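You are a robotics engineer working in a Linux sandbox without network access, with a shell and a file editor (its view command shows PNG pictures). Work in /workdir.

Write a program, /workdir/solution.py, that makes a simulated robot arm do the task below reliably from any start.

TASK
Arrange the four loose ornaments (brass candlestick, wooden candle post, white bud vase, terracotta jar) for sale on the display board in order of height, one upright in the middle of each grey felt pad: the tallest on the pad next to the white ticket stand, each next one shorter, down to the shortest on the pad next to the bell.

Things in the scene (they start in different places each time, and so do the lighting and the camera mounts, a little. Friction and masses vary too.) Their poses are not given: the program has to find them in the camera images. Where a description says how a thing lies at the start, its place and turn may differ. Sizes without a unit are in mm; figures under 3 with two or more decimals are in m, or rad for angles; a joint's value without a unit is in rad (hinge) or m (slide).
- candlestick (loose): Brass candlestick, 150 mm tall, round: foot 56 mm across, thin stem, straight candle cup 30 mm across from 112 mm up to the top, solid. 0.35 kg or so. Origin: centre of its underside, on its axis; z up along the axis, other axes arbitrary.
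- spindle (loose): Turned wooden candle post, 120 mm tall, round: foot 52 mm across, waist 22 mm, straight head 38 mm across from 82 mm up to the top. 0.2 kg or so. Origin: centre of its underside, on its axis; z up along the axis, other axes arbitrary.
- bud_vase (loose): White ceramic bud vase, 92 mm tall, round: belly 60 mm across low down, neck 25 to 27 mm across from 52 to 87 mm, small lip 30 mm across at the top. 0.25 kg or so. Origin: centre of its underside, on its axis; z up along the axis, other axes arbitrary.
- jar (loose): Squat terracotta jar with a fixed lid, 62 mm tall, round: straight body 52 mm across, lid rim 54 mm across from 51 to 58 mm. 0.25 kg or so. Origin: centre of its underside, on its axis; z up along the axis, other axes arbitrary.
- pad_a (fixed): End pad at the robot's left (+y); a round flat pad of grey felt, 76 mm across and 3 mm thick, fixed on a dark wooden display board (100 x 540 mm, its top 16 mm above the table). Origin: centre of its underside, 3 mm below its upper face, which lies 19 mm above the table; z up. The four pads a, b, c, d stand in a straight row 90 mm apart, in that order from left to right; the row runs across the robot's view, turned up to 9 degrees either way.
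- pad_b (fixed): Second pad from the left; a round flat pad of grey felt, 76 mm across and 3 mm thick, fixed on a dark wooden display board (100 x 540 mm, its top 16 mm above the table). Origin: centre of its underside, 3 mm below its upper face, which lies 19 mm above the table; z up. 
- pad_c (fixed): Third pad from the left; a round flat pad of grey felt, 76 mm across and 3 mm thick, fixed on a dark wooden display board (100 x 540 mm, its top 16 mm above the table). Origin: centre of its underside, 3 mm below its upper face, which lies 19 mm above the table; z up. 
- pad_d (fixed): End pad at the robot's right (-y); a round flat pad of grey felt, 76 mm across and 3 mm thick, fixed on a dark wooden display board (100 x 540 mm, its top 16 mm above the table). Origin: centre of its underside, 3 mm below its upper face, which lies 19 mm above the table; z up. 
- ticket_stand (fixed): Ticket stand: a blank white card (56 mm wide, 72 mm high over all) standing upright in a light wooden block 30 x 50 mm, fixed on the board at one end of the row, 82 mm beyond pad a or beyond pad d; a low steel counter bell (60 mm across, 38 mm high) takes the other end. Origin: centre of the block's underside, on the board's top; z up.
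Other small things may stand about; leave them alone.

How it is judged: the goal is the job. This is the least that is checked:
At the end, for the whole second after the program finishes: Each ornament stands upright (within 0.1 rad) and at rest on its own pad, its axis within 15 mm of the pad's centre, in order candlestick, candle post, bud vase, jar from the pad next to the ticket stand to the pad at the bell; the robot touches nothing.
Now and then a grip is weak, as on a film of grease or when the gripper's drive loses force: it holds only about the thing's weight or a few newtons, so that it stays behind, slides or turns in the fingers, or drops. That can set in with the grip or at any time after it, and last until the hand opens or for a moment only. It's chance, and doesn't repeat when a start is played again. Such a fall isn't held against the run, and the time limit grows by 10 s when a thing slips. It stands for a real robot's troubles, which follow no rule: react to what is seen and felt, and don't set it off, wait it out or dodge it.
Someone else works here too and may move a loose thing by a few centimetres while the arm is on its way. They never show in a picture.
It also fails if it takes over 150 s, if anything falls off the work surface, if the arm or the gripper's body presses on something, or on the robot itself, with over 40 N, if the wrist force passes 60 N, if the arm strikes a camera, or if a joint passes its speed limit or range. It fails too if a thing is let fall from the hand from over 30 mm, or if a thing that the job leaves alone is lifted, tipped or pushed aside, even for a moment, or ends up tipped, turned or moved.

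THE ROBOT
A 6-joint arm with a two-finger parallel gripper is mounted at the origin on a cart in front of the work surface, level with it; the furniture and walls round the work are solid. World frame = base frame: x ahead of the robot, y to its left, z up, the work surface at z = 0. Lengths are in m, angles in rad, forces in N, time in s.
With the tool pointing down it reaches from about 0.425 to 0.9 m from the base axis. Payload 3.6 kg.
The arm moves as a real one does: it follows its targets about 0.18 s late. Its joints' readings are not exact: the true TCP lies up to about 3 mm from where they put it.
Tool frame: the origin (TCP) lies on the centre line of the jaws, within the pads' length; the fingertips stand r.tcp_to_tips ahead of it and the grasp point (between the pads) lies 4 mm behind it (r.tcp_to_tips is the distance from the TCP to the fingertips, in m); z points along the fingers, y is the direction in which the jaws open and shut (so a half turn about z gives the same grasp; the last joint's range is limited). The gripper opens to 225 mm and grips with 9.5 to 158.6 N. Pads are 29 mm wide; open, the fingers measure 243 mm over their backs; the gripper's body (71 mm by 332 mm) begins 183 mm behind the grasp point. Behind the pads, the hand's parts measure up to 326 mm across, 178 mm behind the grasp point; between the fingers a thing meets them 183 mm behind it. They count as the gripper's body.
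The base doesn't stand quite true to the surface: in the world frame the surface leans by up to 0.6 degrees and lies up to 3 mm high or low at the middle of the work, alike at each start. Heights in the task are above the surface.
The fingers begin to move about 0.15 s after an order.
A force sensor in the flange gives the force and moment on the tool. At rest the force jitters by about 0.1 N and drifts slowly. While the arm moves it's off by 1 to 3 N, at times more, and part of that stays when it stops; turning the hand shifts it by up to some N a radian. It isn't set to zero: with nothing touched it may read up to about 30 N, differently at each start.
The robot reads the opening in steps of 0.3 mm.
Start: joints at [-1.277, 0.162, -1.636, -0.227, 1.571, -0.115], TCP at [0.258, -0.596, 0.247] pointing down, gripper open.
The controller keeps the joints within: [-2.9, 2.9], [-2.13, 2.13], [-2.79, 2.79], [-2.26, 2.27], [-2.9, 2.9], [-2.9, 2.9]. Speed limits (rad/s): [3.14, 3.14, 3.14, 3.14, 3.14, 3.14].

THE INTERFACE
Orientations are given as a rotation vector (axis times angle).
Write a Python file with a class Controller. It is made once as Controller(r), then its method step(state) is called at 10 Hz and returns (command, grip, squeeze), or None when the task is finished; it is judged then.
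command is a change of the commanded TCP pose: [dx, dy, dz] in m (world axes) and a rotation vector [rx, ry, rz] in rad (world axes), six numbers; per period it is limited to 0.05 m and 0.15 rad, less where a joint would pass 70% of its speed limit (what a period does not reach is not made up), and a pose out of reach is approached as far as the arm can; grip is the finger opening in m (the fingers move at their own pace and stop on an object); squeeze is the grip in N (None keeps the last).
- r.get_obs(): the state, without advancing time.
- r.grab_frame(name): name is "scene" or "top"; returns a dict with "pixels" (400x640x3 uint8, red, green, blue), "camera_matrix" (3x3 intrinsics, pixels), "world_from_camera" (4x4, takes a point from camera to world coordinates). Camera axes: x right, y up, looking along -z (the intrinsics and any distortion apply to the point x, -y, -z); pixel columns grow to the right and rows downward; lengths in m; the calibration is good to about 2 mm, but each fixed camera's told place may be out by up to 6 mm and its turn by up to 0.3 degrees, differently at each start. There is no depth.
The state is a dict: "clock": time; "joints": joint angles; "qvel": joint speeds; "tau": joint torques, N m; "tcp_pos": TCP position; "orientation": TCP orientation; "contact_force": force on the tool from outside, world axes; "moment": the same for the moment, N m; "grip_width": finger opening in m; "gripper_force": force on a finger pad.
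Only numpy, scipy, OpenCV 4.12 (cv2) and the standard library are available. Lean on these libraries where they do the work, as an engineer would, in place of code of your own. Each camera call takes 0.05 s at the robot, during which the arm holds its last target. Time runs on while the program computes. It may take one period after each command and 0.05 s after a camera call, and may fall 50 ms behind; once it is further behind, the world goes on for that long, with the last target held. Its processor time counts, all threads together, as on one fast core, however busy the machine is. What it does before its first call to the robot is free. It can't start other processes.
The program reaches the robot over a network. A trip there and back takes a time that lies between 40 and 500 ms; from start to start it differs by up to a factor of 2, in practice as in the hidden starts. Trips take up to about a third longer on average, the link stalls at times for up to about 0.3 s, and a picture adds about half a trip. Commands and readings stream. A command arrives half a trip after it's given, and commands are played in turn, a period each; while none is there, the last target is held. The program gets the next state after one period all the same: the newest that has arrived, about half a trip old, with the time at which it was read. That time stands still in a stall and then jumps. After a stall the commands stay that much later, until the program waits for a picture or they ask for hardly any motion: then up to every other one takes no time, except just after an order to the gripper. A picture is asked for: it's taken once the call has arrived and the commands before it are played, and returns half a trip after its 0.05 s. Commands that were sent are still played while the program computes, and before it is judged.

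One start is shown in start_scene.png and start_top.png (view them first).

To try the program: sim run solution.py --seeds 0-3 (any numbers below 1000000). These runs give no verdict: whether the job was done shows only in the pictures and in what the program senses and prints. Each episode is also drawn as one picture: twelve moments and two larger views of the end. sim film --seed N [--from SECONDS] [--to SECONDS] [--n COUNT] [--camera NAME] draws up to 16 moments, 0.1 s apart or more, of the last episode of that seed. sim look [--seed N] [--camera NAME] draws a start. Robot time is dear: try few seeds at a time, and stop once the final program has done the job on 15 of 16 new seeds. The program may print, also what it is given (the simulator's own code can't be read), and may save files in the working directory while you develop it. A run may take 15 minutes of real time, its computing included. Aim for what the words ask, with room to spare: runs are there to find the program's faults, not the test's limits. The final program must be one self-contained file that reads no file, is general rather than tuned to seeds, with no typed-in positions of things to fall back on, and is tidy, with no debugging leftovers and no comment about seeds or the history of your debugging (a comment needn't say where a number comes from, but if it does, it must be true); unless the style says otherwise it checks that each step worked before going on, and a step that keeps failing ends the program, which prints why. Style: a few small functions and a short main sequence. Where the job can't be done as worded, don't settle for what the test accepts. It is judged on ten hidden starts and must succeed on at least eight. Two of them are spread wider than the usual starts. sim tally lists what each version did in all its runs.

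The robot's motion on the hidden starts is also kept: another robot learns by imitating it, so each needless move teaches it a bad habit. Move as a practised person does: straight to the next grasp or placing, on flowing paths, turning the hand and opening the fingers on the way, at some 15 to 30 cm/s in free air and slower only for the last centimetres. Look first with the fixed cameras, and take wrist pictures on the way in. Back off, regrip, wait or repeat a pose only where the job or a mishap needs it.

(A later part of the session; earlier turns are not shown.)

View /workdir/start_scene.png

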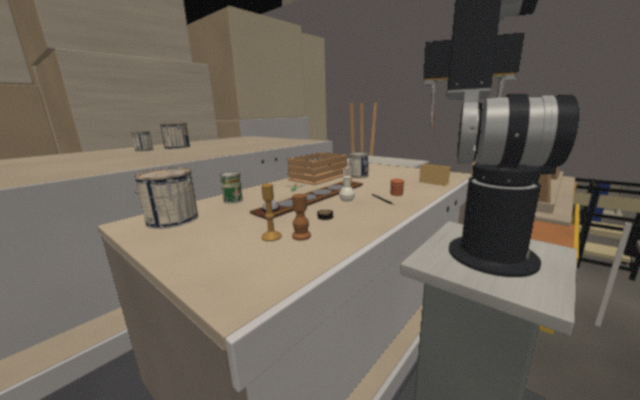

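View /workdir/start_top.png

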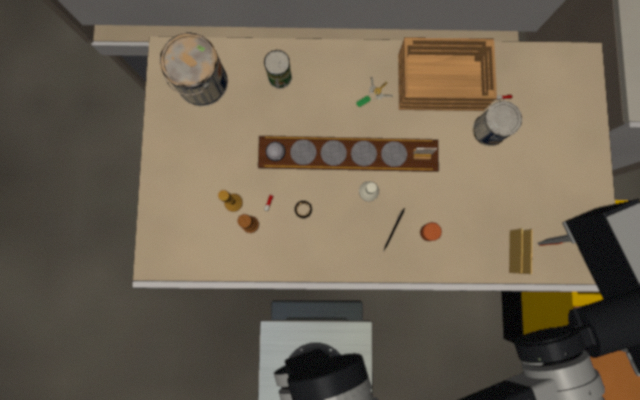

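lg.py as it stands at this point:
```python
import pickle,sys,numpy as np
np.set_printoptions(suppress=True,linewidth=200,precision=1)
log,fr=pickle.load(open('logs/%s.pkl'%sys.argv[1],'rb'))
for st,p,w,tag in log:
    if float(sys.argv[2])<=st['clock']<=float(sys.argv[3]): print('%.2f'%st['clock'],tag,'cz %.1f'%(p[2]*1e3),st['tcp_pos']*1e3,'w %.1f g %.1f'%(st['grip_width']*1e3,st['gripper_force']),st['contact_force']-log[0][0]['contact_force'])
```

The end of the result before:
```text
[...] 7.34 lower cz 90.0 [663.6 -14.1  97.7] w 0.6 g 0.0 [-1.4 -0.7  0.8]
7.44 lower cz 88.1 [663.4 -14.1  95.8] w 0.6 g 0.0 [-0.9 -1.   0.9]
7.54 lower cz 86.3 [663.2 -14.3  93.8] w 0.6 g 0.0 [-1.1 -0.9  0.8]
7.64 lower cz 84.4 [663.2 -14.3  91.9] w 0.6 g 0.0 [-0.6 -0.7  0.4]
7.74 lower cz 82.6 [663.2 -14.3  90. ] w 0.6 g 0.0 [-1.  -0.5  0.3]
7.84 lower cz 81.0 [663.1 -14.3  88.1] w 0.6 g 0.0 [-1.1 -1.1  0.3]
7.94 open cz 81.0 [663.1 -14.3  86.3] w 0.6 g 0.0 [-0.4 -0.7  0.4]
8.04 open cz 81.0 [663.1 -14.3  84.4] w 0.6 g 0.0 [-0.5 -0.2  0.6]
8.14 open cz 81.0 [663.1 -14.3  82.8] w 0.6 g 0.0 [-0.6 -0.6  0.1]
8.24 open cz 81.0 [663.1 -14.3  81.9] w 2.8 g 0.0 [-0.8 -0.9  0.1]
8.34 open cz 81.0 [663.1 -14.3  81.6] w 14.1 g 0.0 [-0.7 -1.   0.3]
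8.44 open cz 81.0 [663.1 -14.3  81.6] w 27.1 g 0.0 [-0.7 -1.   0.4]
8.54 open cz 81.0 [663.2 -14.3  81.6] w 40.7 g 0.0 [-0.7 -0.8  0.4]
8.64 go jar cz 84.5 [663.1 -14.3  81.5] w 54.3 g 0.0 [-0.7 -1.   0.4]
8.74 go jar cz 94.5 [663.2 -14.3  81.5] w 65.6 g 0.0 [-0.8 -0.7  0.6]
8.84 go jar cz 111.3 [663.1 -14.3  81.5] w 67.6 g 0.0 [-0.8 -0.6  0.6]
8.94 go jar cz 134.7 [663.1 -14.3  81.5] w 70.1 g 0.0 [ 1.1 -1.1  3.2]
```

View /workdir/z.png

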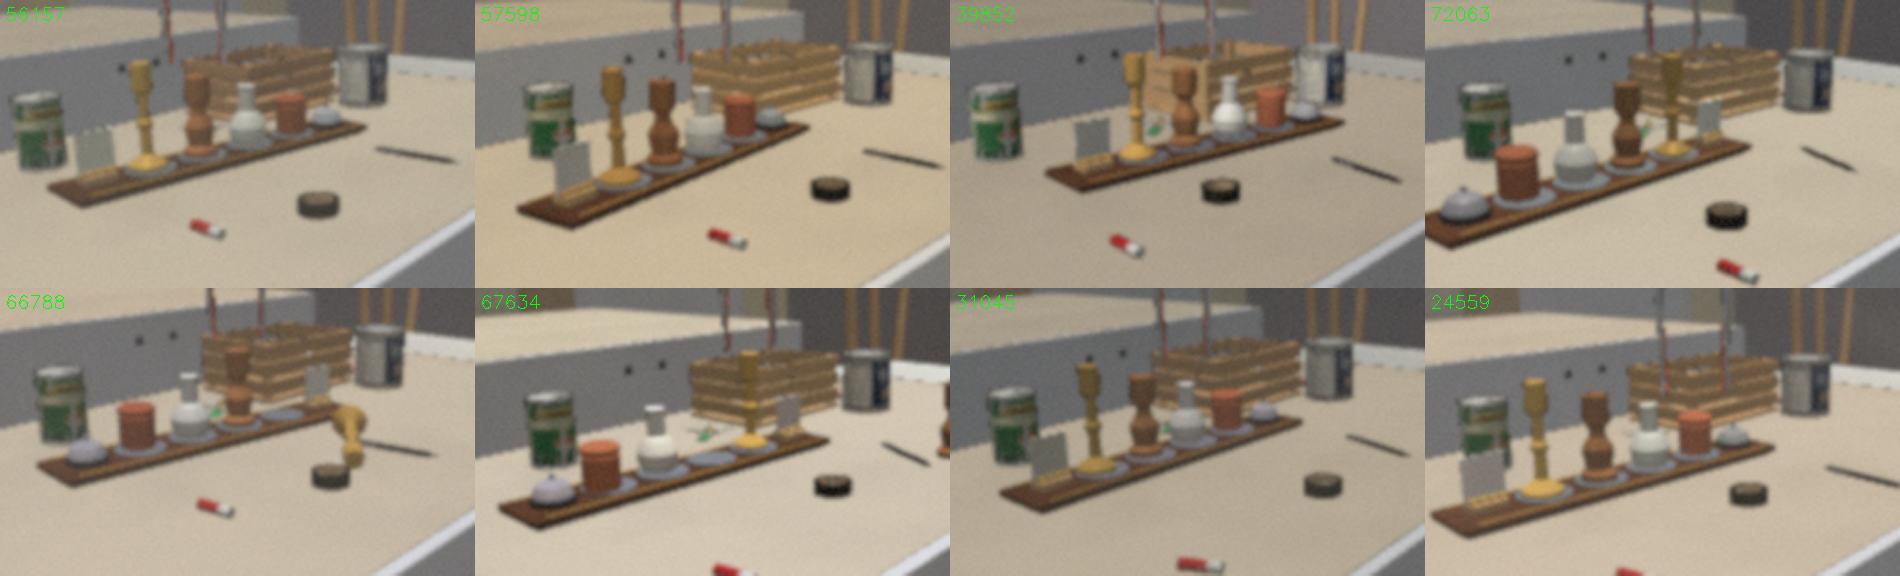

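```bash
cd /workdir; python3 lg.py 66788 18.6 22; echo; python3 lg.py 31045 13.6 16; cat > sm.py <<'E'
import pickle,sys,numpy as np,itertools
np.set_printoptions(suppress=True,linewidth=200,precision=1)
for k in sys.argv[1:]:
  log,fr=pickle.load(open('logs/%s.pkl'%k,'rb'));print(k)
  G=[(t,list(g)) for t,g in itertools.groupby(log,lambda l:l[3])]
  for i,(t,g) in enumerate(G):
    if t=='carry':
        w=np.array([l[0]['grip_width']*1e3 for l in g]);f=np.array([l[0]['gripper_force'] for l in g]); lo=G[i+1][1]+G[i+2][1]
        fz=np.array([l[0]['contact_force'][2] for l in lo]);fz-=fz[0]; j=np.argmax(fz>4)
        print('  w %.1f %.1f-%.1f f %.1f-%.1f'%(w[0],w.min(),w.max(),f.min(),f.max()),'closeF',g[2][0]['contact_force']-G[i-1][1][-2][0]['contact_force'],'dz %.1f'%((lo[j][0]['tcp_pos'][2]-g[0][0]['tcp_pos'][2])*1e3-19),fz[max(j-2,0):j+7])
E
python3 sm.py 56157 57598 39852 72063 66788 67634 31045 24559
python3 -c "
import cv2,numpy as np
I=[cv2.resize(cv2.imread('pics/film_21_%d.png'%k)[780:900,160:460],None,fx=3,fy=3,interpolation=2) for k in range(8)]
cv2.imwrite('z.png',np.vstack([np.hstack(I[i:i+2]) for i in range(0,8,2)]))"
```

View /workdir/z.png

```text
18.65 close cz 88.0 [559.2  31.8  90.1] w 70.1 g 0.0 [ 1.  -1.1  0.5]
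18.75 close cz 88.0 [559.2  31.8  89.4] w 65.4 g 0.0 [ 0.8 -0.7  0.9]
18.85 close cz 88.0 [559.1  31.8  89. ] w 53.2 g 0.0 [ 0.9 -0.5  0.7]
18.95 close cz 88.0 [559.   31.8  88.8] w 39.9 g 0.0 [ 1.  -0.7  1. ]
19.05 carry cz 91.3 [559.   31.8  88.7] w 28.8 g 18.0 [ 0.2 -1.3  3.1]
19.15 carry cz 101.0 [558.9  31.8  88.6] w 28.8 g 18.0 [ 0.1 -1.9  3.3]
19.25 carry cz 117.0 [558.9  31.8  88.7] w 28.8 g 16.7 [ 0.4 -1.2  1.5]
19.35 carry cz 131.4 [557.6  31.9  88.2] w 28.8 g 15.7 [4.  0.  1.9]
19.45 carry cz 141.8 [554.4  32.2  92. ] w 28.8 g 15.6 [-0.4  0.4 -5.4]
19.55 carry cz 148.1 [555.6  32.1 104.1] w 28.8 g 15.5 [-0.2 -0.6 -2.7]
19.65 carry cz 151.0 [558.8  29.1 117.4] w 29.4 g 15.6 [-0.5  1.3 -1.2]
19.75 carry cz 152.0 [565.2  18.7 128.8] w 29.4 g 18.0 [-0.1  1.6 -8.9]
19.85 carry cz 151.7 [576.5   1.5 140.6] w 29.4 g 18.0 [-0.6 -0.9 -3. ]
19.95 carry cz 150.1 [589.3 -19.4 147.2] w 29.4 g 18.0 [ 1.  -0.3 -4.3]
20.05 carry cz 146.3 [602.3 -41.8 149.9] w 29.4 g 18.0 [ 2.4 -0.9 -2.9]
20.15 carry cz 139.6 [615.6 -64.8 150.7] w 29.4 g 18.0 [ 1.9  0.7 -2.6]
20.25 carry cz 129.6 [629.1 -88.  150. ] w 29.4 g 18.0 [ 1.7 -0.2 -2.7]
20.35 carry cz 120.3 [ 642.3 -110.7  147.5] w 29.4 g 18.0 [ 1.1 -1.3 -2.2]
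20.45 carry cz 117.0 [ 652.7 -130.4  141.8] w 29.4 g 18.0 [ 3.2 -3.4 -1.6]
20.55 lower cz 117.0 [ 663.3 -145.2  137.8] w 29.4 g 17.9 [ 0.7 -0.6 38.9]
20.83 lower cz 115.4 [ 673.5 -157.7  126.6] w 29.1 g 17.9 [ 1.9 -0.4 39.9]
20.93 lower cz 113.6 [ 674.2 -158.2  126.2] w 29.1 g 17.9 [ 1.4 -0.3 41.2]
21.03 lower cz 111.7 [ 674.7 -158.5  126.1] w 29.1 g 17.9 [ 1.2 -0.2 40.8]
21.13 lower cz 109.9 [ 675.5 -158.8  125.8] w 29.1 g 18.0 [ 0.7 -0.3 41.4]
21.23 lower cz 108.0 [ 676.7 -159.3  125.6] w 28.8 g 18.0 [ 1.3 -2.3 41.5]
21.33 lower cz 106.1 [ 677.5 -159.8  124.7] w 28.8 g 18.0 [ 0.7 -2.5 40.4]
21.43 lower cz 104.3 [ 677.4 -159.7  122.8] w 28.8 g 18.0 [ 1.7 -2.8 39.8]
21.53 lower cz 102.4 [ 677.3 -159.7  120.8] w 28.5 g 17.7 [ 2.  -2.9 37.5]
21.63 lower cz 100.6 [ 677.4 -159.8  118.9] w 28.5 g 18.0 [ 2.5 -3.1 38.8]
21.73 lower cz 99.0 [ 677.4 -159.8  117.1] w 28.5 g 17.9 [ 2.2 -3.  38.3]
21.83 open cz 99.0 [ 677.5 -159.8  115.2] w 28.5 g 18.0 [ 2.2 -2.6 38.5]
21.93 open cz 99.0 [ 677.5 -159.8  113.3] w 28.5 g 18.0 [ 2.4 -3.  39.3]

13.61 carry cz 120.7 [688.5  99.4 196.1] w 28.5 g 18.0 [-0.5  2.2 -3.4]
13.71 carry cz 117.0 [691.8 102.  171.4] w 28.5 g 18.0 [-1.7  0.7 -4.6]
13.81 lower cz 117.0 [693.4 103.3 150.5] w 28.5 g 18.0 [ 0.1  0.2 -4. ]
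14.15 lower cz 115.4 [694.1 106.  120.3] w 28.5 g 18.0 [-1.7  0.5 -2.4]
14.25 lower cz 113.6 [694.  106.9 119. ] w 28.5 g 18.0 [-1.7  0.1 -2.6]
14.35 lower cz 111.7 [693.9 107.4 118.3] w 28.5 g 18.0 [-1.7  0.2 -2.1]
14.45 lower cz 109.9 [693.9 107.8 117.4] w 28.5 g 18.0 [-2.1  1.  -2.3]
14.55 lower cz 108.0 [693.7 108.  115.8] w 28.5 g 18.0 [-1.7  0.2 -2.2]
14.65 lower cz 106.1 [693.7 108.  113.9] w 28.5 g 18.0 [-1.7  0.1 -2.2]
14.75 lower cz 104.3 [693.6 108.  112. ] w 28.5 g 18.0 [-2.   0.2 -2.3]
14.85 lower cz 102.4 [693.6 108.  110.2] w 28.5 g 18.0 [-2.   0.2 -2.3]
14.95 lower cz 100.6 [693.6 108.  108.3] w 28.5 g 18.0 [-2.   0.  -2.5]
15.05 open cz 100.6 [694.8 108.  107.9] w 28.8 g 18.0 [-5.7 -2.9 13.7]
15.15 open cz 100.6 [696.2 108.  107.8] w 28.8 g 17.9 [-8.2 -3.  25. ]
15.25 open cz 100.6 [697.5 108.1 107.6] w 28.8 g 17.8 [-10.3  -3.7  34.6]
15.34 open cz 100.6 [698.1 108.2 107.3] w 29.6 g 1.3 [ 0.6 -0.9 11. ]
15.44 go jar cz 104.2 [695.1 108.1 102.8] w 39.3 g 0.0 [-2.1  0.7 -1.6]
15.55 go jar cz 113.6 [694.5 108.1 101.8] w 53.5 g 0.0 [-1.5  0.  -0.2]
15.65 go jar cz 129.9 [694.4 108.  101.6] w 59.3 g 0.0 [-1.7  0.4  1. ]
15.74 go jar cz 152.7 [694.3 108.  101.5] w 60.4 g 0.0 [-0.3  0.1  2.8]
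15.84 go jar cz 176.9 [689.3 107.8  99.6] w 70.4 g 0.0 [-2.4 -0.8 -5.7]
15.95 go jar cz 194.5 [689.5 107.8 110.9] w 84.5 g 0.0 [-2.4 -0.1 -1.7]
56157
  w 52.1 52.1-52.1 f 18.0-18.0 closeF [-0.  -0.2  0.3] dz 0.1 [ 0.5  0.1 20.2 31.1 32.5  0.5]
  w 26.3 26.3-26.3 f 11.8-18.0 closeF [-0.3 -0.6  0.6] dz -0.3 [ 0.6  0.2 16.8 29.1 34.5  0.9]
  w 28.8 28.8-28.8 f 18.0-18.0 closeF [0.4 0.1 0.8] dz 0.1 [ 0.  -0.5 18.1 27.5 33.8]
  w 36.8 36.8-36.8 f 18.0-18.0 closeF [ 0.7  0.2 -0.3] dz -1.6 [ 1.3  0.8 12.8 23.3 30.2  0.7  2.2  2.2  0.7]
57598
  w 52.1 52.1-52.1 f 18.0-20.4 closeF [0.  0.  0.1] dz 2.0 [ 1.5  1.8 13.5 22.9 34.5  1.5]
  w 36.8 36.8-36.8 f 17.8-18.0 closeF [-0.3 -0.9  0.6] dz 1.3 [-1.1 -1.2 12.1 23.4 33.6  0.1]
  w 28.8 28.8-28.8 f 18.0-18.1 closeF [ 0.1 -0.1 -0.8] dz 0.2 [ 1.7  1.7  5.6 20.6 30.9  3.9]
  w 26.3 26.3-26.6 f 5.9-18.0 closeF [-0.1  0.3 -0.5] dz 0.0 [ 1.4  2.8 21.1 32.8 39.8  2.6  2.7  3.3  3.2]
39852
  w 51.8 51.8-51.8 f 17.9-17.9 closeF [-0.1 -0.2  0.2] dz -0.2 [ 0.1 -1.2  4.6 25.3 33.1  3.3]
  w 26.3 26.3-26.3 f 18.0-18.0 closeF [-0.3 -0.9  0. ] dz -0.3 [-0.7 -0.5  7.5 22.1 32.   7.1]
  w 28.8 28.8-28.8 f 18.0-18.0 closeF [ 0.4 -0.6 -2.7] dz -0.4 [ 2.6  2.4 12.9 25.2 35.5 10.4]
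  w 36.8 36.6-36.8 f 18.0-18.0 closeF [ 0.2  0.2 -1. ] dz -1.3 [ 2.4  3.7 22.3 32.9 40.1  6.4  3.3  4.2  4.8]
72063
  w 36.8 36.8-36.8 f 18.0-19.6 closeF [-0.2 -0.2 -1.3] dz 2.7 [-0.9 -0.6 11.9 26.6 34.9  1. ]
  w 51.8 51.8-51.8 f 17.9-17.9 closeF [ 0.6 -0.7  0.4] dz 1.5 [ 1.6  1.6 20.4 34.2 39.8  3.4]
  w 26.3 26.3-26.3 f 17.9-18.0 closeF [-0.2 -0.5 -0.6] dz -0.2 [ 0.1  0.6 14.6 27.9 38.4  2.3]
  w 28.8 28.5-28.8 f 14.4-18.2 closeF [ 0.4 -0.8  0.5] dz -1.0 [ 3.   2.7 13.2 27.  36.7  5.6  6.   6.7  6.4]
66788
  w 52.1 52.1-52.4 f 7.5-19.9 closeF [0.6 0.4 0. ] dz 2.8 [ 0.2 -0.7 19.3 31.9 40.2  0.6]
  w 26.3 26.3-26.3 f 11.2-18.0 closeF [-0.1 -0.6 -0.3] dz 1.0 [ 3.   3.7 18.5 30.9 38.6  4.7]
  w 28.8 28.8-29.4 f 15.5-18.0 closeF [-0.6 -0.7  0.8] dz 30.1 [0.  1.  2.3 1.9 2.6 2.6 1.5]
  w 36.8 36.8-36.8 f 18.0-18.0 closeF [ 0.7 -0.5  0.1] dz -0.7 [ 2.1  2.2 16.4 28.4 35.9  3.2  3.1  4.1  3.6]
67634
  w 36.8 0.6-37.4 f 0.0-18.0 closeF [-0.1  0.1 -0.2] dz 37.5 [ 0.  -0.1 -0.5 -0.3  0.1  0.1  0.2]
  w 49.9 49.9-49.9 f 17.5-17.6 closeF [-0.4  0.2  1.6] dz 2.2 [ 1.8  1.6  8.4 23.6 31.5  4. ]
  w 26.3 26.3-26.3 f 18.0-18.1 closeF [-0.6 -0.5  0.7] dz 0.2 [-0.4 -0.3 12.9 26.1 33.   1.9]
  w 28.8 28.8-28.8 f 18.0-18.0 closeF [-0.1 -0.4 -1.6] dz -1.3 [ 2.6  2.8  6.5 20.8 29.9  6.2  5.8  6.4  6.8]
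31045
  w 37.1 37.1-37.1 f 18.0-18.1 closeF [-0.  -0.3 -2.5] dz 1.4 [ 0.6 -0.1 19.7 32.2 40.1  4.9]
  w 28.8 28.5-28.8 f 18.0-18.1 closeF [-0.3 -0.7 -2.7] dz 0.4 [ 1.7  1.5 17.7 29.  38.6 15. ]
  w 51.8 51.8-51.8 f 18.0-18.0 closeF [1.  0.4 0.3] dz -1.7 [-2.3 -1.4 11.9 27.5 35.   3.7]
  w 26.3 26.3-26.3 f 18.0-18.1 closeF [ 0.6  0.6 -2.2] dz -1.6 [ 2.5  2.9 19.1 32.1 41.5 10.1  3.8  5.   5.4]
24559
  w 26.0 26.0-26.0 f 17.9-18.0 closeF [-0.1 -0.3 -0.9] dz 1.9 [ 0.9  0.7 20.9 33.  40.2  3.1]
  w 36.8 36.8-36.8 f 17.8-17.9 closeF [ 0.6 -0.3  1.1] dz 1.7 [ 0.6  0.8 16.9 25.3 34.4 39.2]
  w 28.8 28.8-28.8 f 16.1-18.0 closeF [-1.  -1.2  1.4] dz 1.0 [ 3.2  2.7 12.6 28.3 36.9  7.1]
  w 52.1 52.1-52.1 f 18.0-18.0 closeF [ 0.7  0.2 -1.9] dz -1.4 [ 2.6  3.1 16.2 29.5 38.4  3.8  4.5  4.9  4.9]
```

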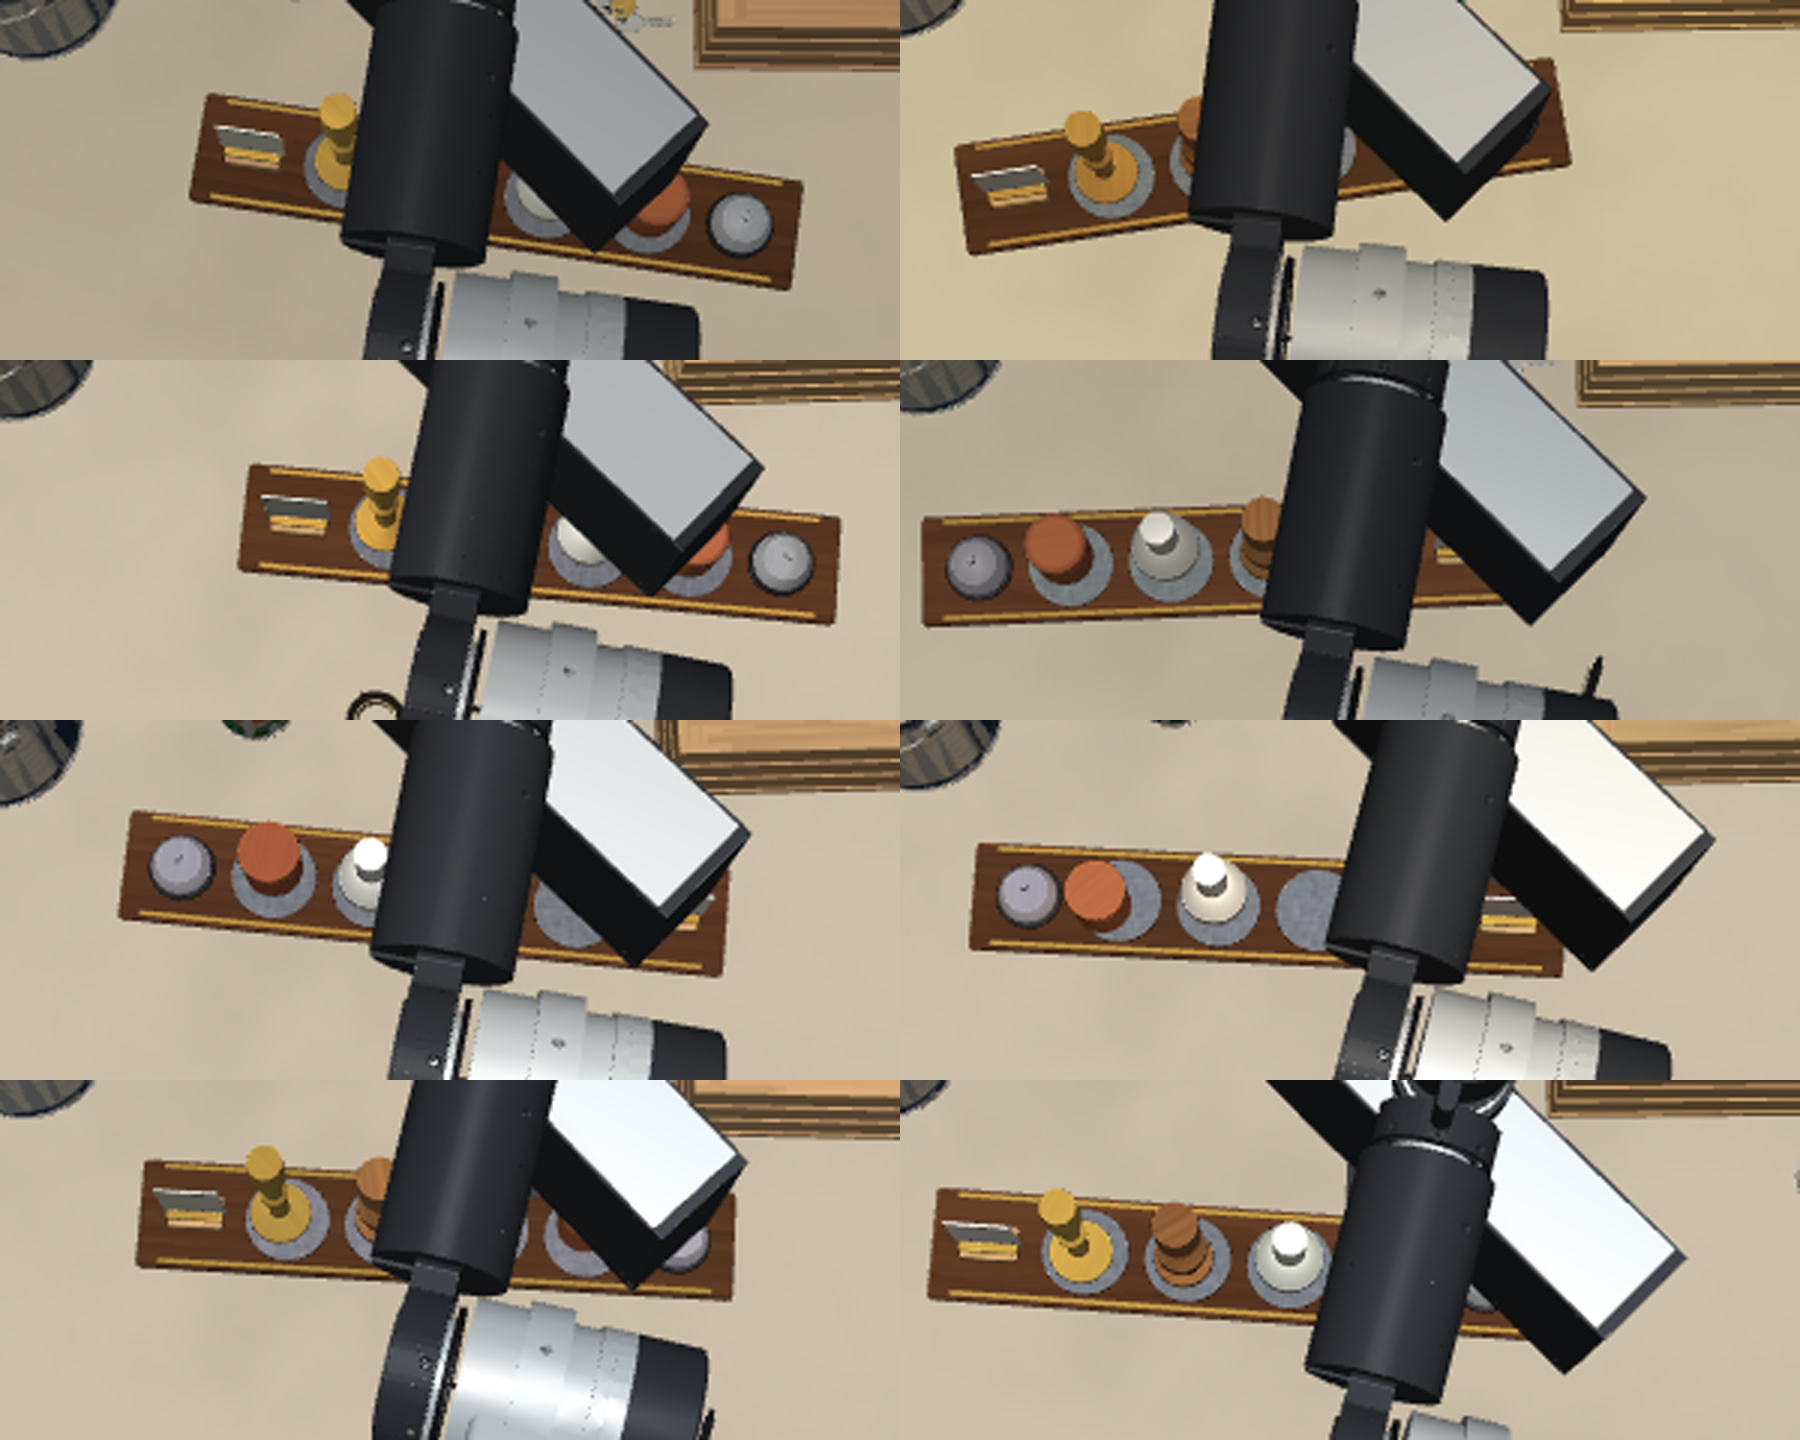

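```bash
cd /workdir; python3 - <<'E'
import pickle,numpy as np,itertools
np.set_printoptions(suppress=True,linewidth=220,precision=1)
for k in '56157 57598 39852 72063 66788 67634 31045 24559'.split():
  log,fr=pickle.load(open('logs/%s.pkl'%k,'rb'))
  for t,g in itertools.groupby(log,lambda l:l[3]):
    f=np.array([l[0]['gripper_force'] for l in g])
    if t=='carry' and f.min()<17: print(k,f)
E
python3 lg.py 39852 16.0 16.9; python3 lg.py 72063 7.0 7.5
```

```text
56157 [11.8 18.  18.  18.  17.9 17.9 17.9 17.9 17.9 17.9 17.9 17.9 17.9 17.9]
57598 [18.  13.   6.   5.9 17.9 17.9 17.9 17.9 17.9 17.9 17.9 17.9 17.9 17.9 17.9 17.9 17.9 17.9 17.9 17.9 17.9 17.9 17.9 17.9 17.9 17.9 17.9 17.9 17.9 17.9 17.9]
72063 [14.4 18.1 18.1 18.2 18.1 18.1 18.1 18.1 18.1 18.1 18.1 18.1 18.1 18.1 18.1 18.1 18.1 18.1 18.1 18.1 18.1 18.1 18.1 18.1 18.1 18.1 18.1 18.1 18.1]
66788 [19.9 18.  13.5  7.5 18.  18.  18.  18.  18.  18.  18.  18.  18.  18.  18.  18.  18.  18.  18.  18.  18.  18. ]
66788 [11.2 18.  18.  18.  18.  18.  18.  18.  18.  18.  18.  18.  18.  18.  18.  18.  18.  18.  18.  18.  18.  18.  18. ]
66788 [18.  18.  16.7 15.7 15.6 15.5 15.6 18.  18.  18.  18.  18.  18.  18.  18. ]
67634 [18.  18.  11.   9.4  9.4  9.3  9.3  9.4  9.3  0.   0.   0.   0.   0.   0.   0.   0.   0.   0.   0.   0.   0. ]
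24559 [16.1 18.  18.  18.  18.  18.  18.  18.  18.  18.  18.  18.  18.  18.  18.  18.  18.  18.  18.  18.  18. ]
16.07 go candlestick cz 188.7 [526.3  62.6 206.6] w 70.1 g 0.0 [0.4 0.6 0.6]
16.18 go candlestick cz 181.8 [511.7  86.6 203.1] w 70.1 g 0.0 [-0.9  0.5  0.3]
16.27 go candlestick cz 178.0 [498.9 108.8 198.8] w 70.1 g 0.0 [-0.4  1.2  0.9]
16.38 down cz 180.9 [489.1 126.9 193.7] w 70.1 g 0.0 [-0.3  1.8  1.4]
16.71 down cz 183.4 [477.1 149.4 180. ] w 70.1 g 0.0 [-0.2  0.3 -0.1]
16.81 down cz 181.3 [476.8 150.4 179.5] w 70.1 g 0.0 [ 0.2  0.  -0.1]
7.00 lower cz 95.6 [645.2  33.5 101.1] w 36.8 g 18.0 [-0.3 -0.  -1.7]
7.10 lower cz 93.7 [645.2  33.6 100.3] w 36.8 g 18.0 [-0.4  0.1 -1.2]
7.20 lower cz 91.9 [645.2  33.4  99.1] w 36.8 g 18.0 [-0.5 -0.1 -1.3]
7.30 lower cz 90.0 [645.1  33.4  97.4] w 36.8 g 18.0 [-0.5  0.  -1.7]
7.40 lower cz 88.1 [645.   33.4  95.5] w 36.8 g 18.0 [-0.7  0.1 -1.9]
7.50 lower cz 86.3 [644.9  33.4  93.6] w 36.8 g 18.0 [-0.   0.  -1.6]
```

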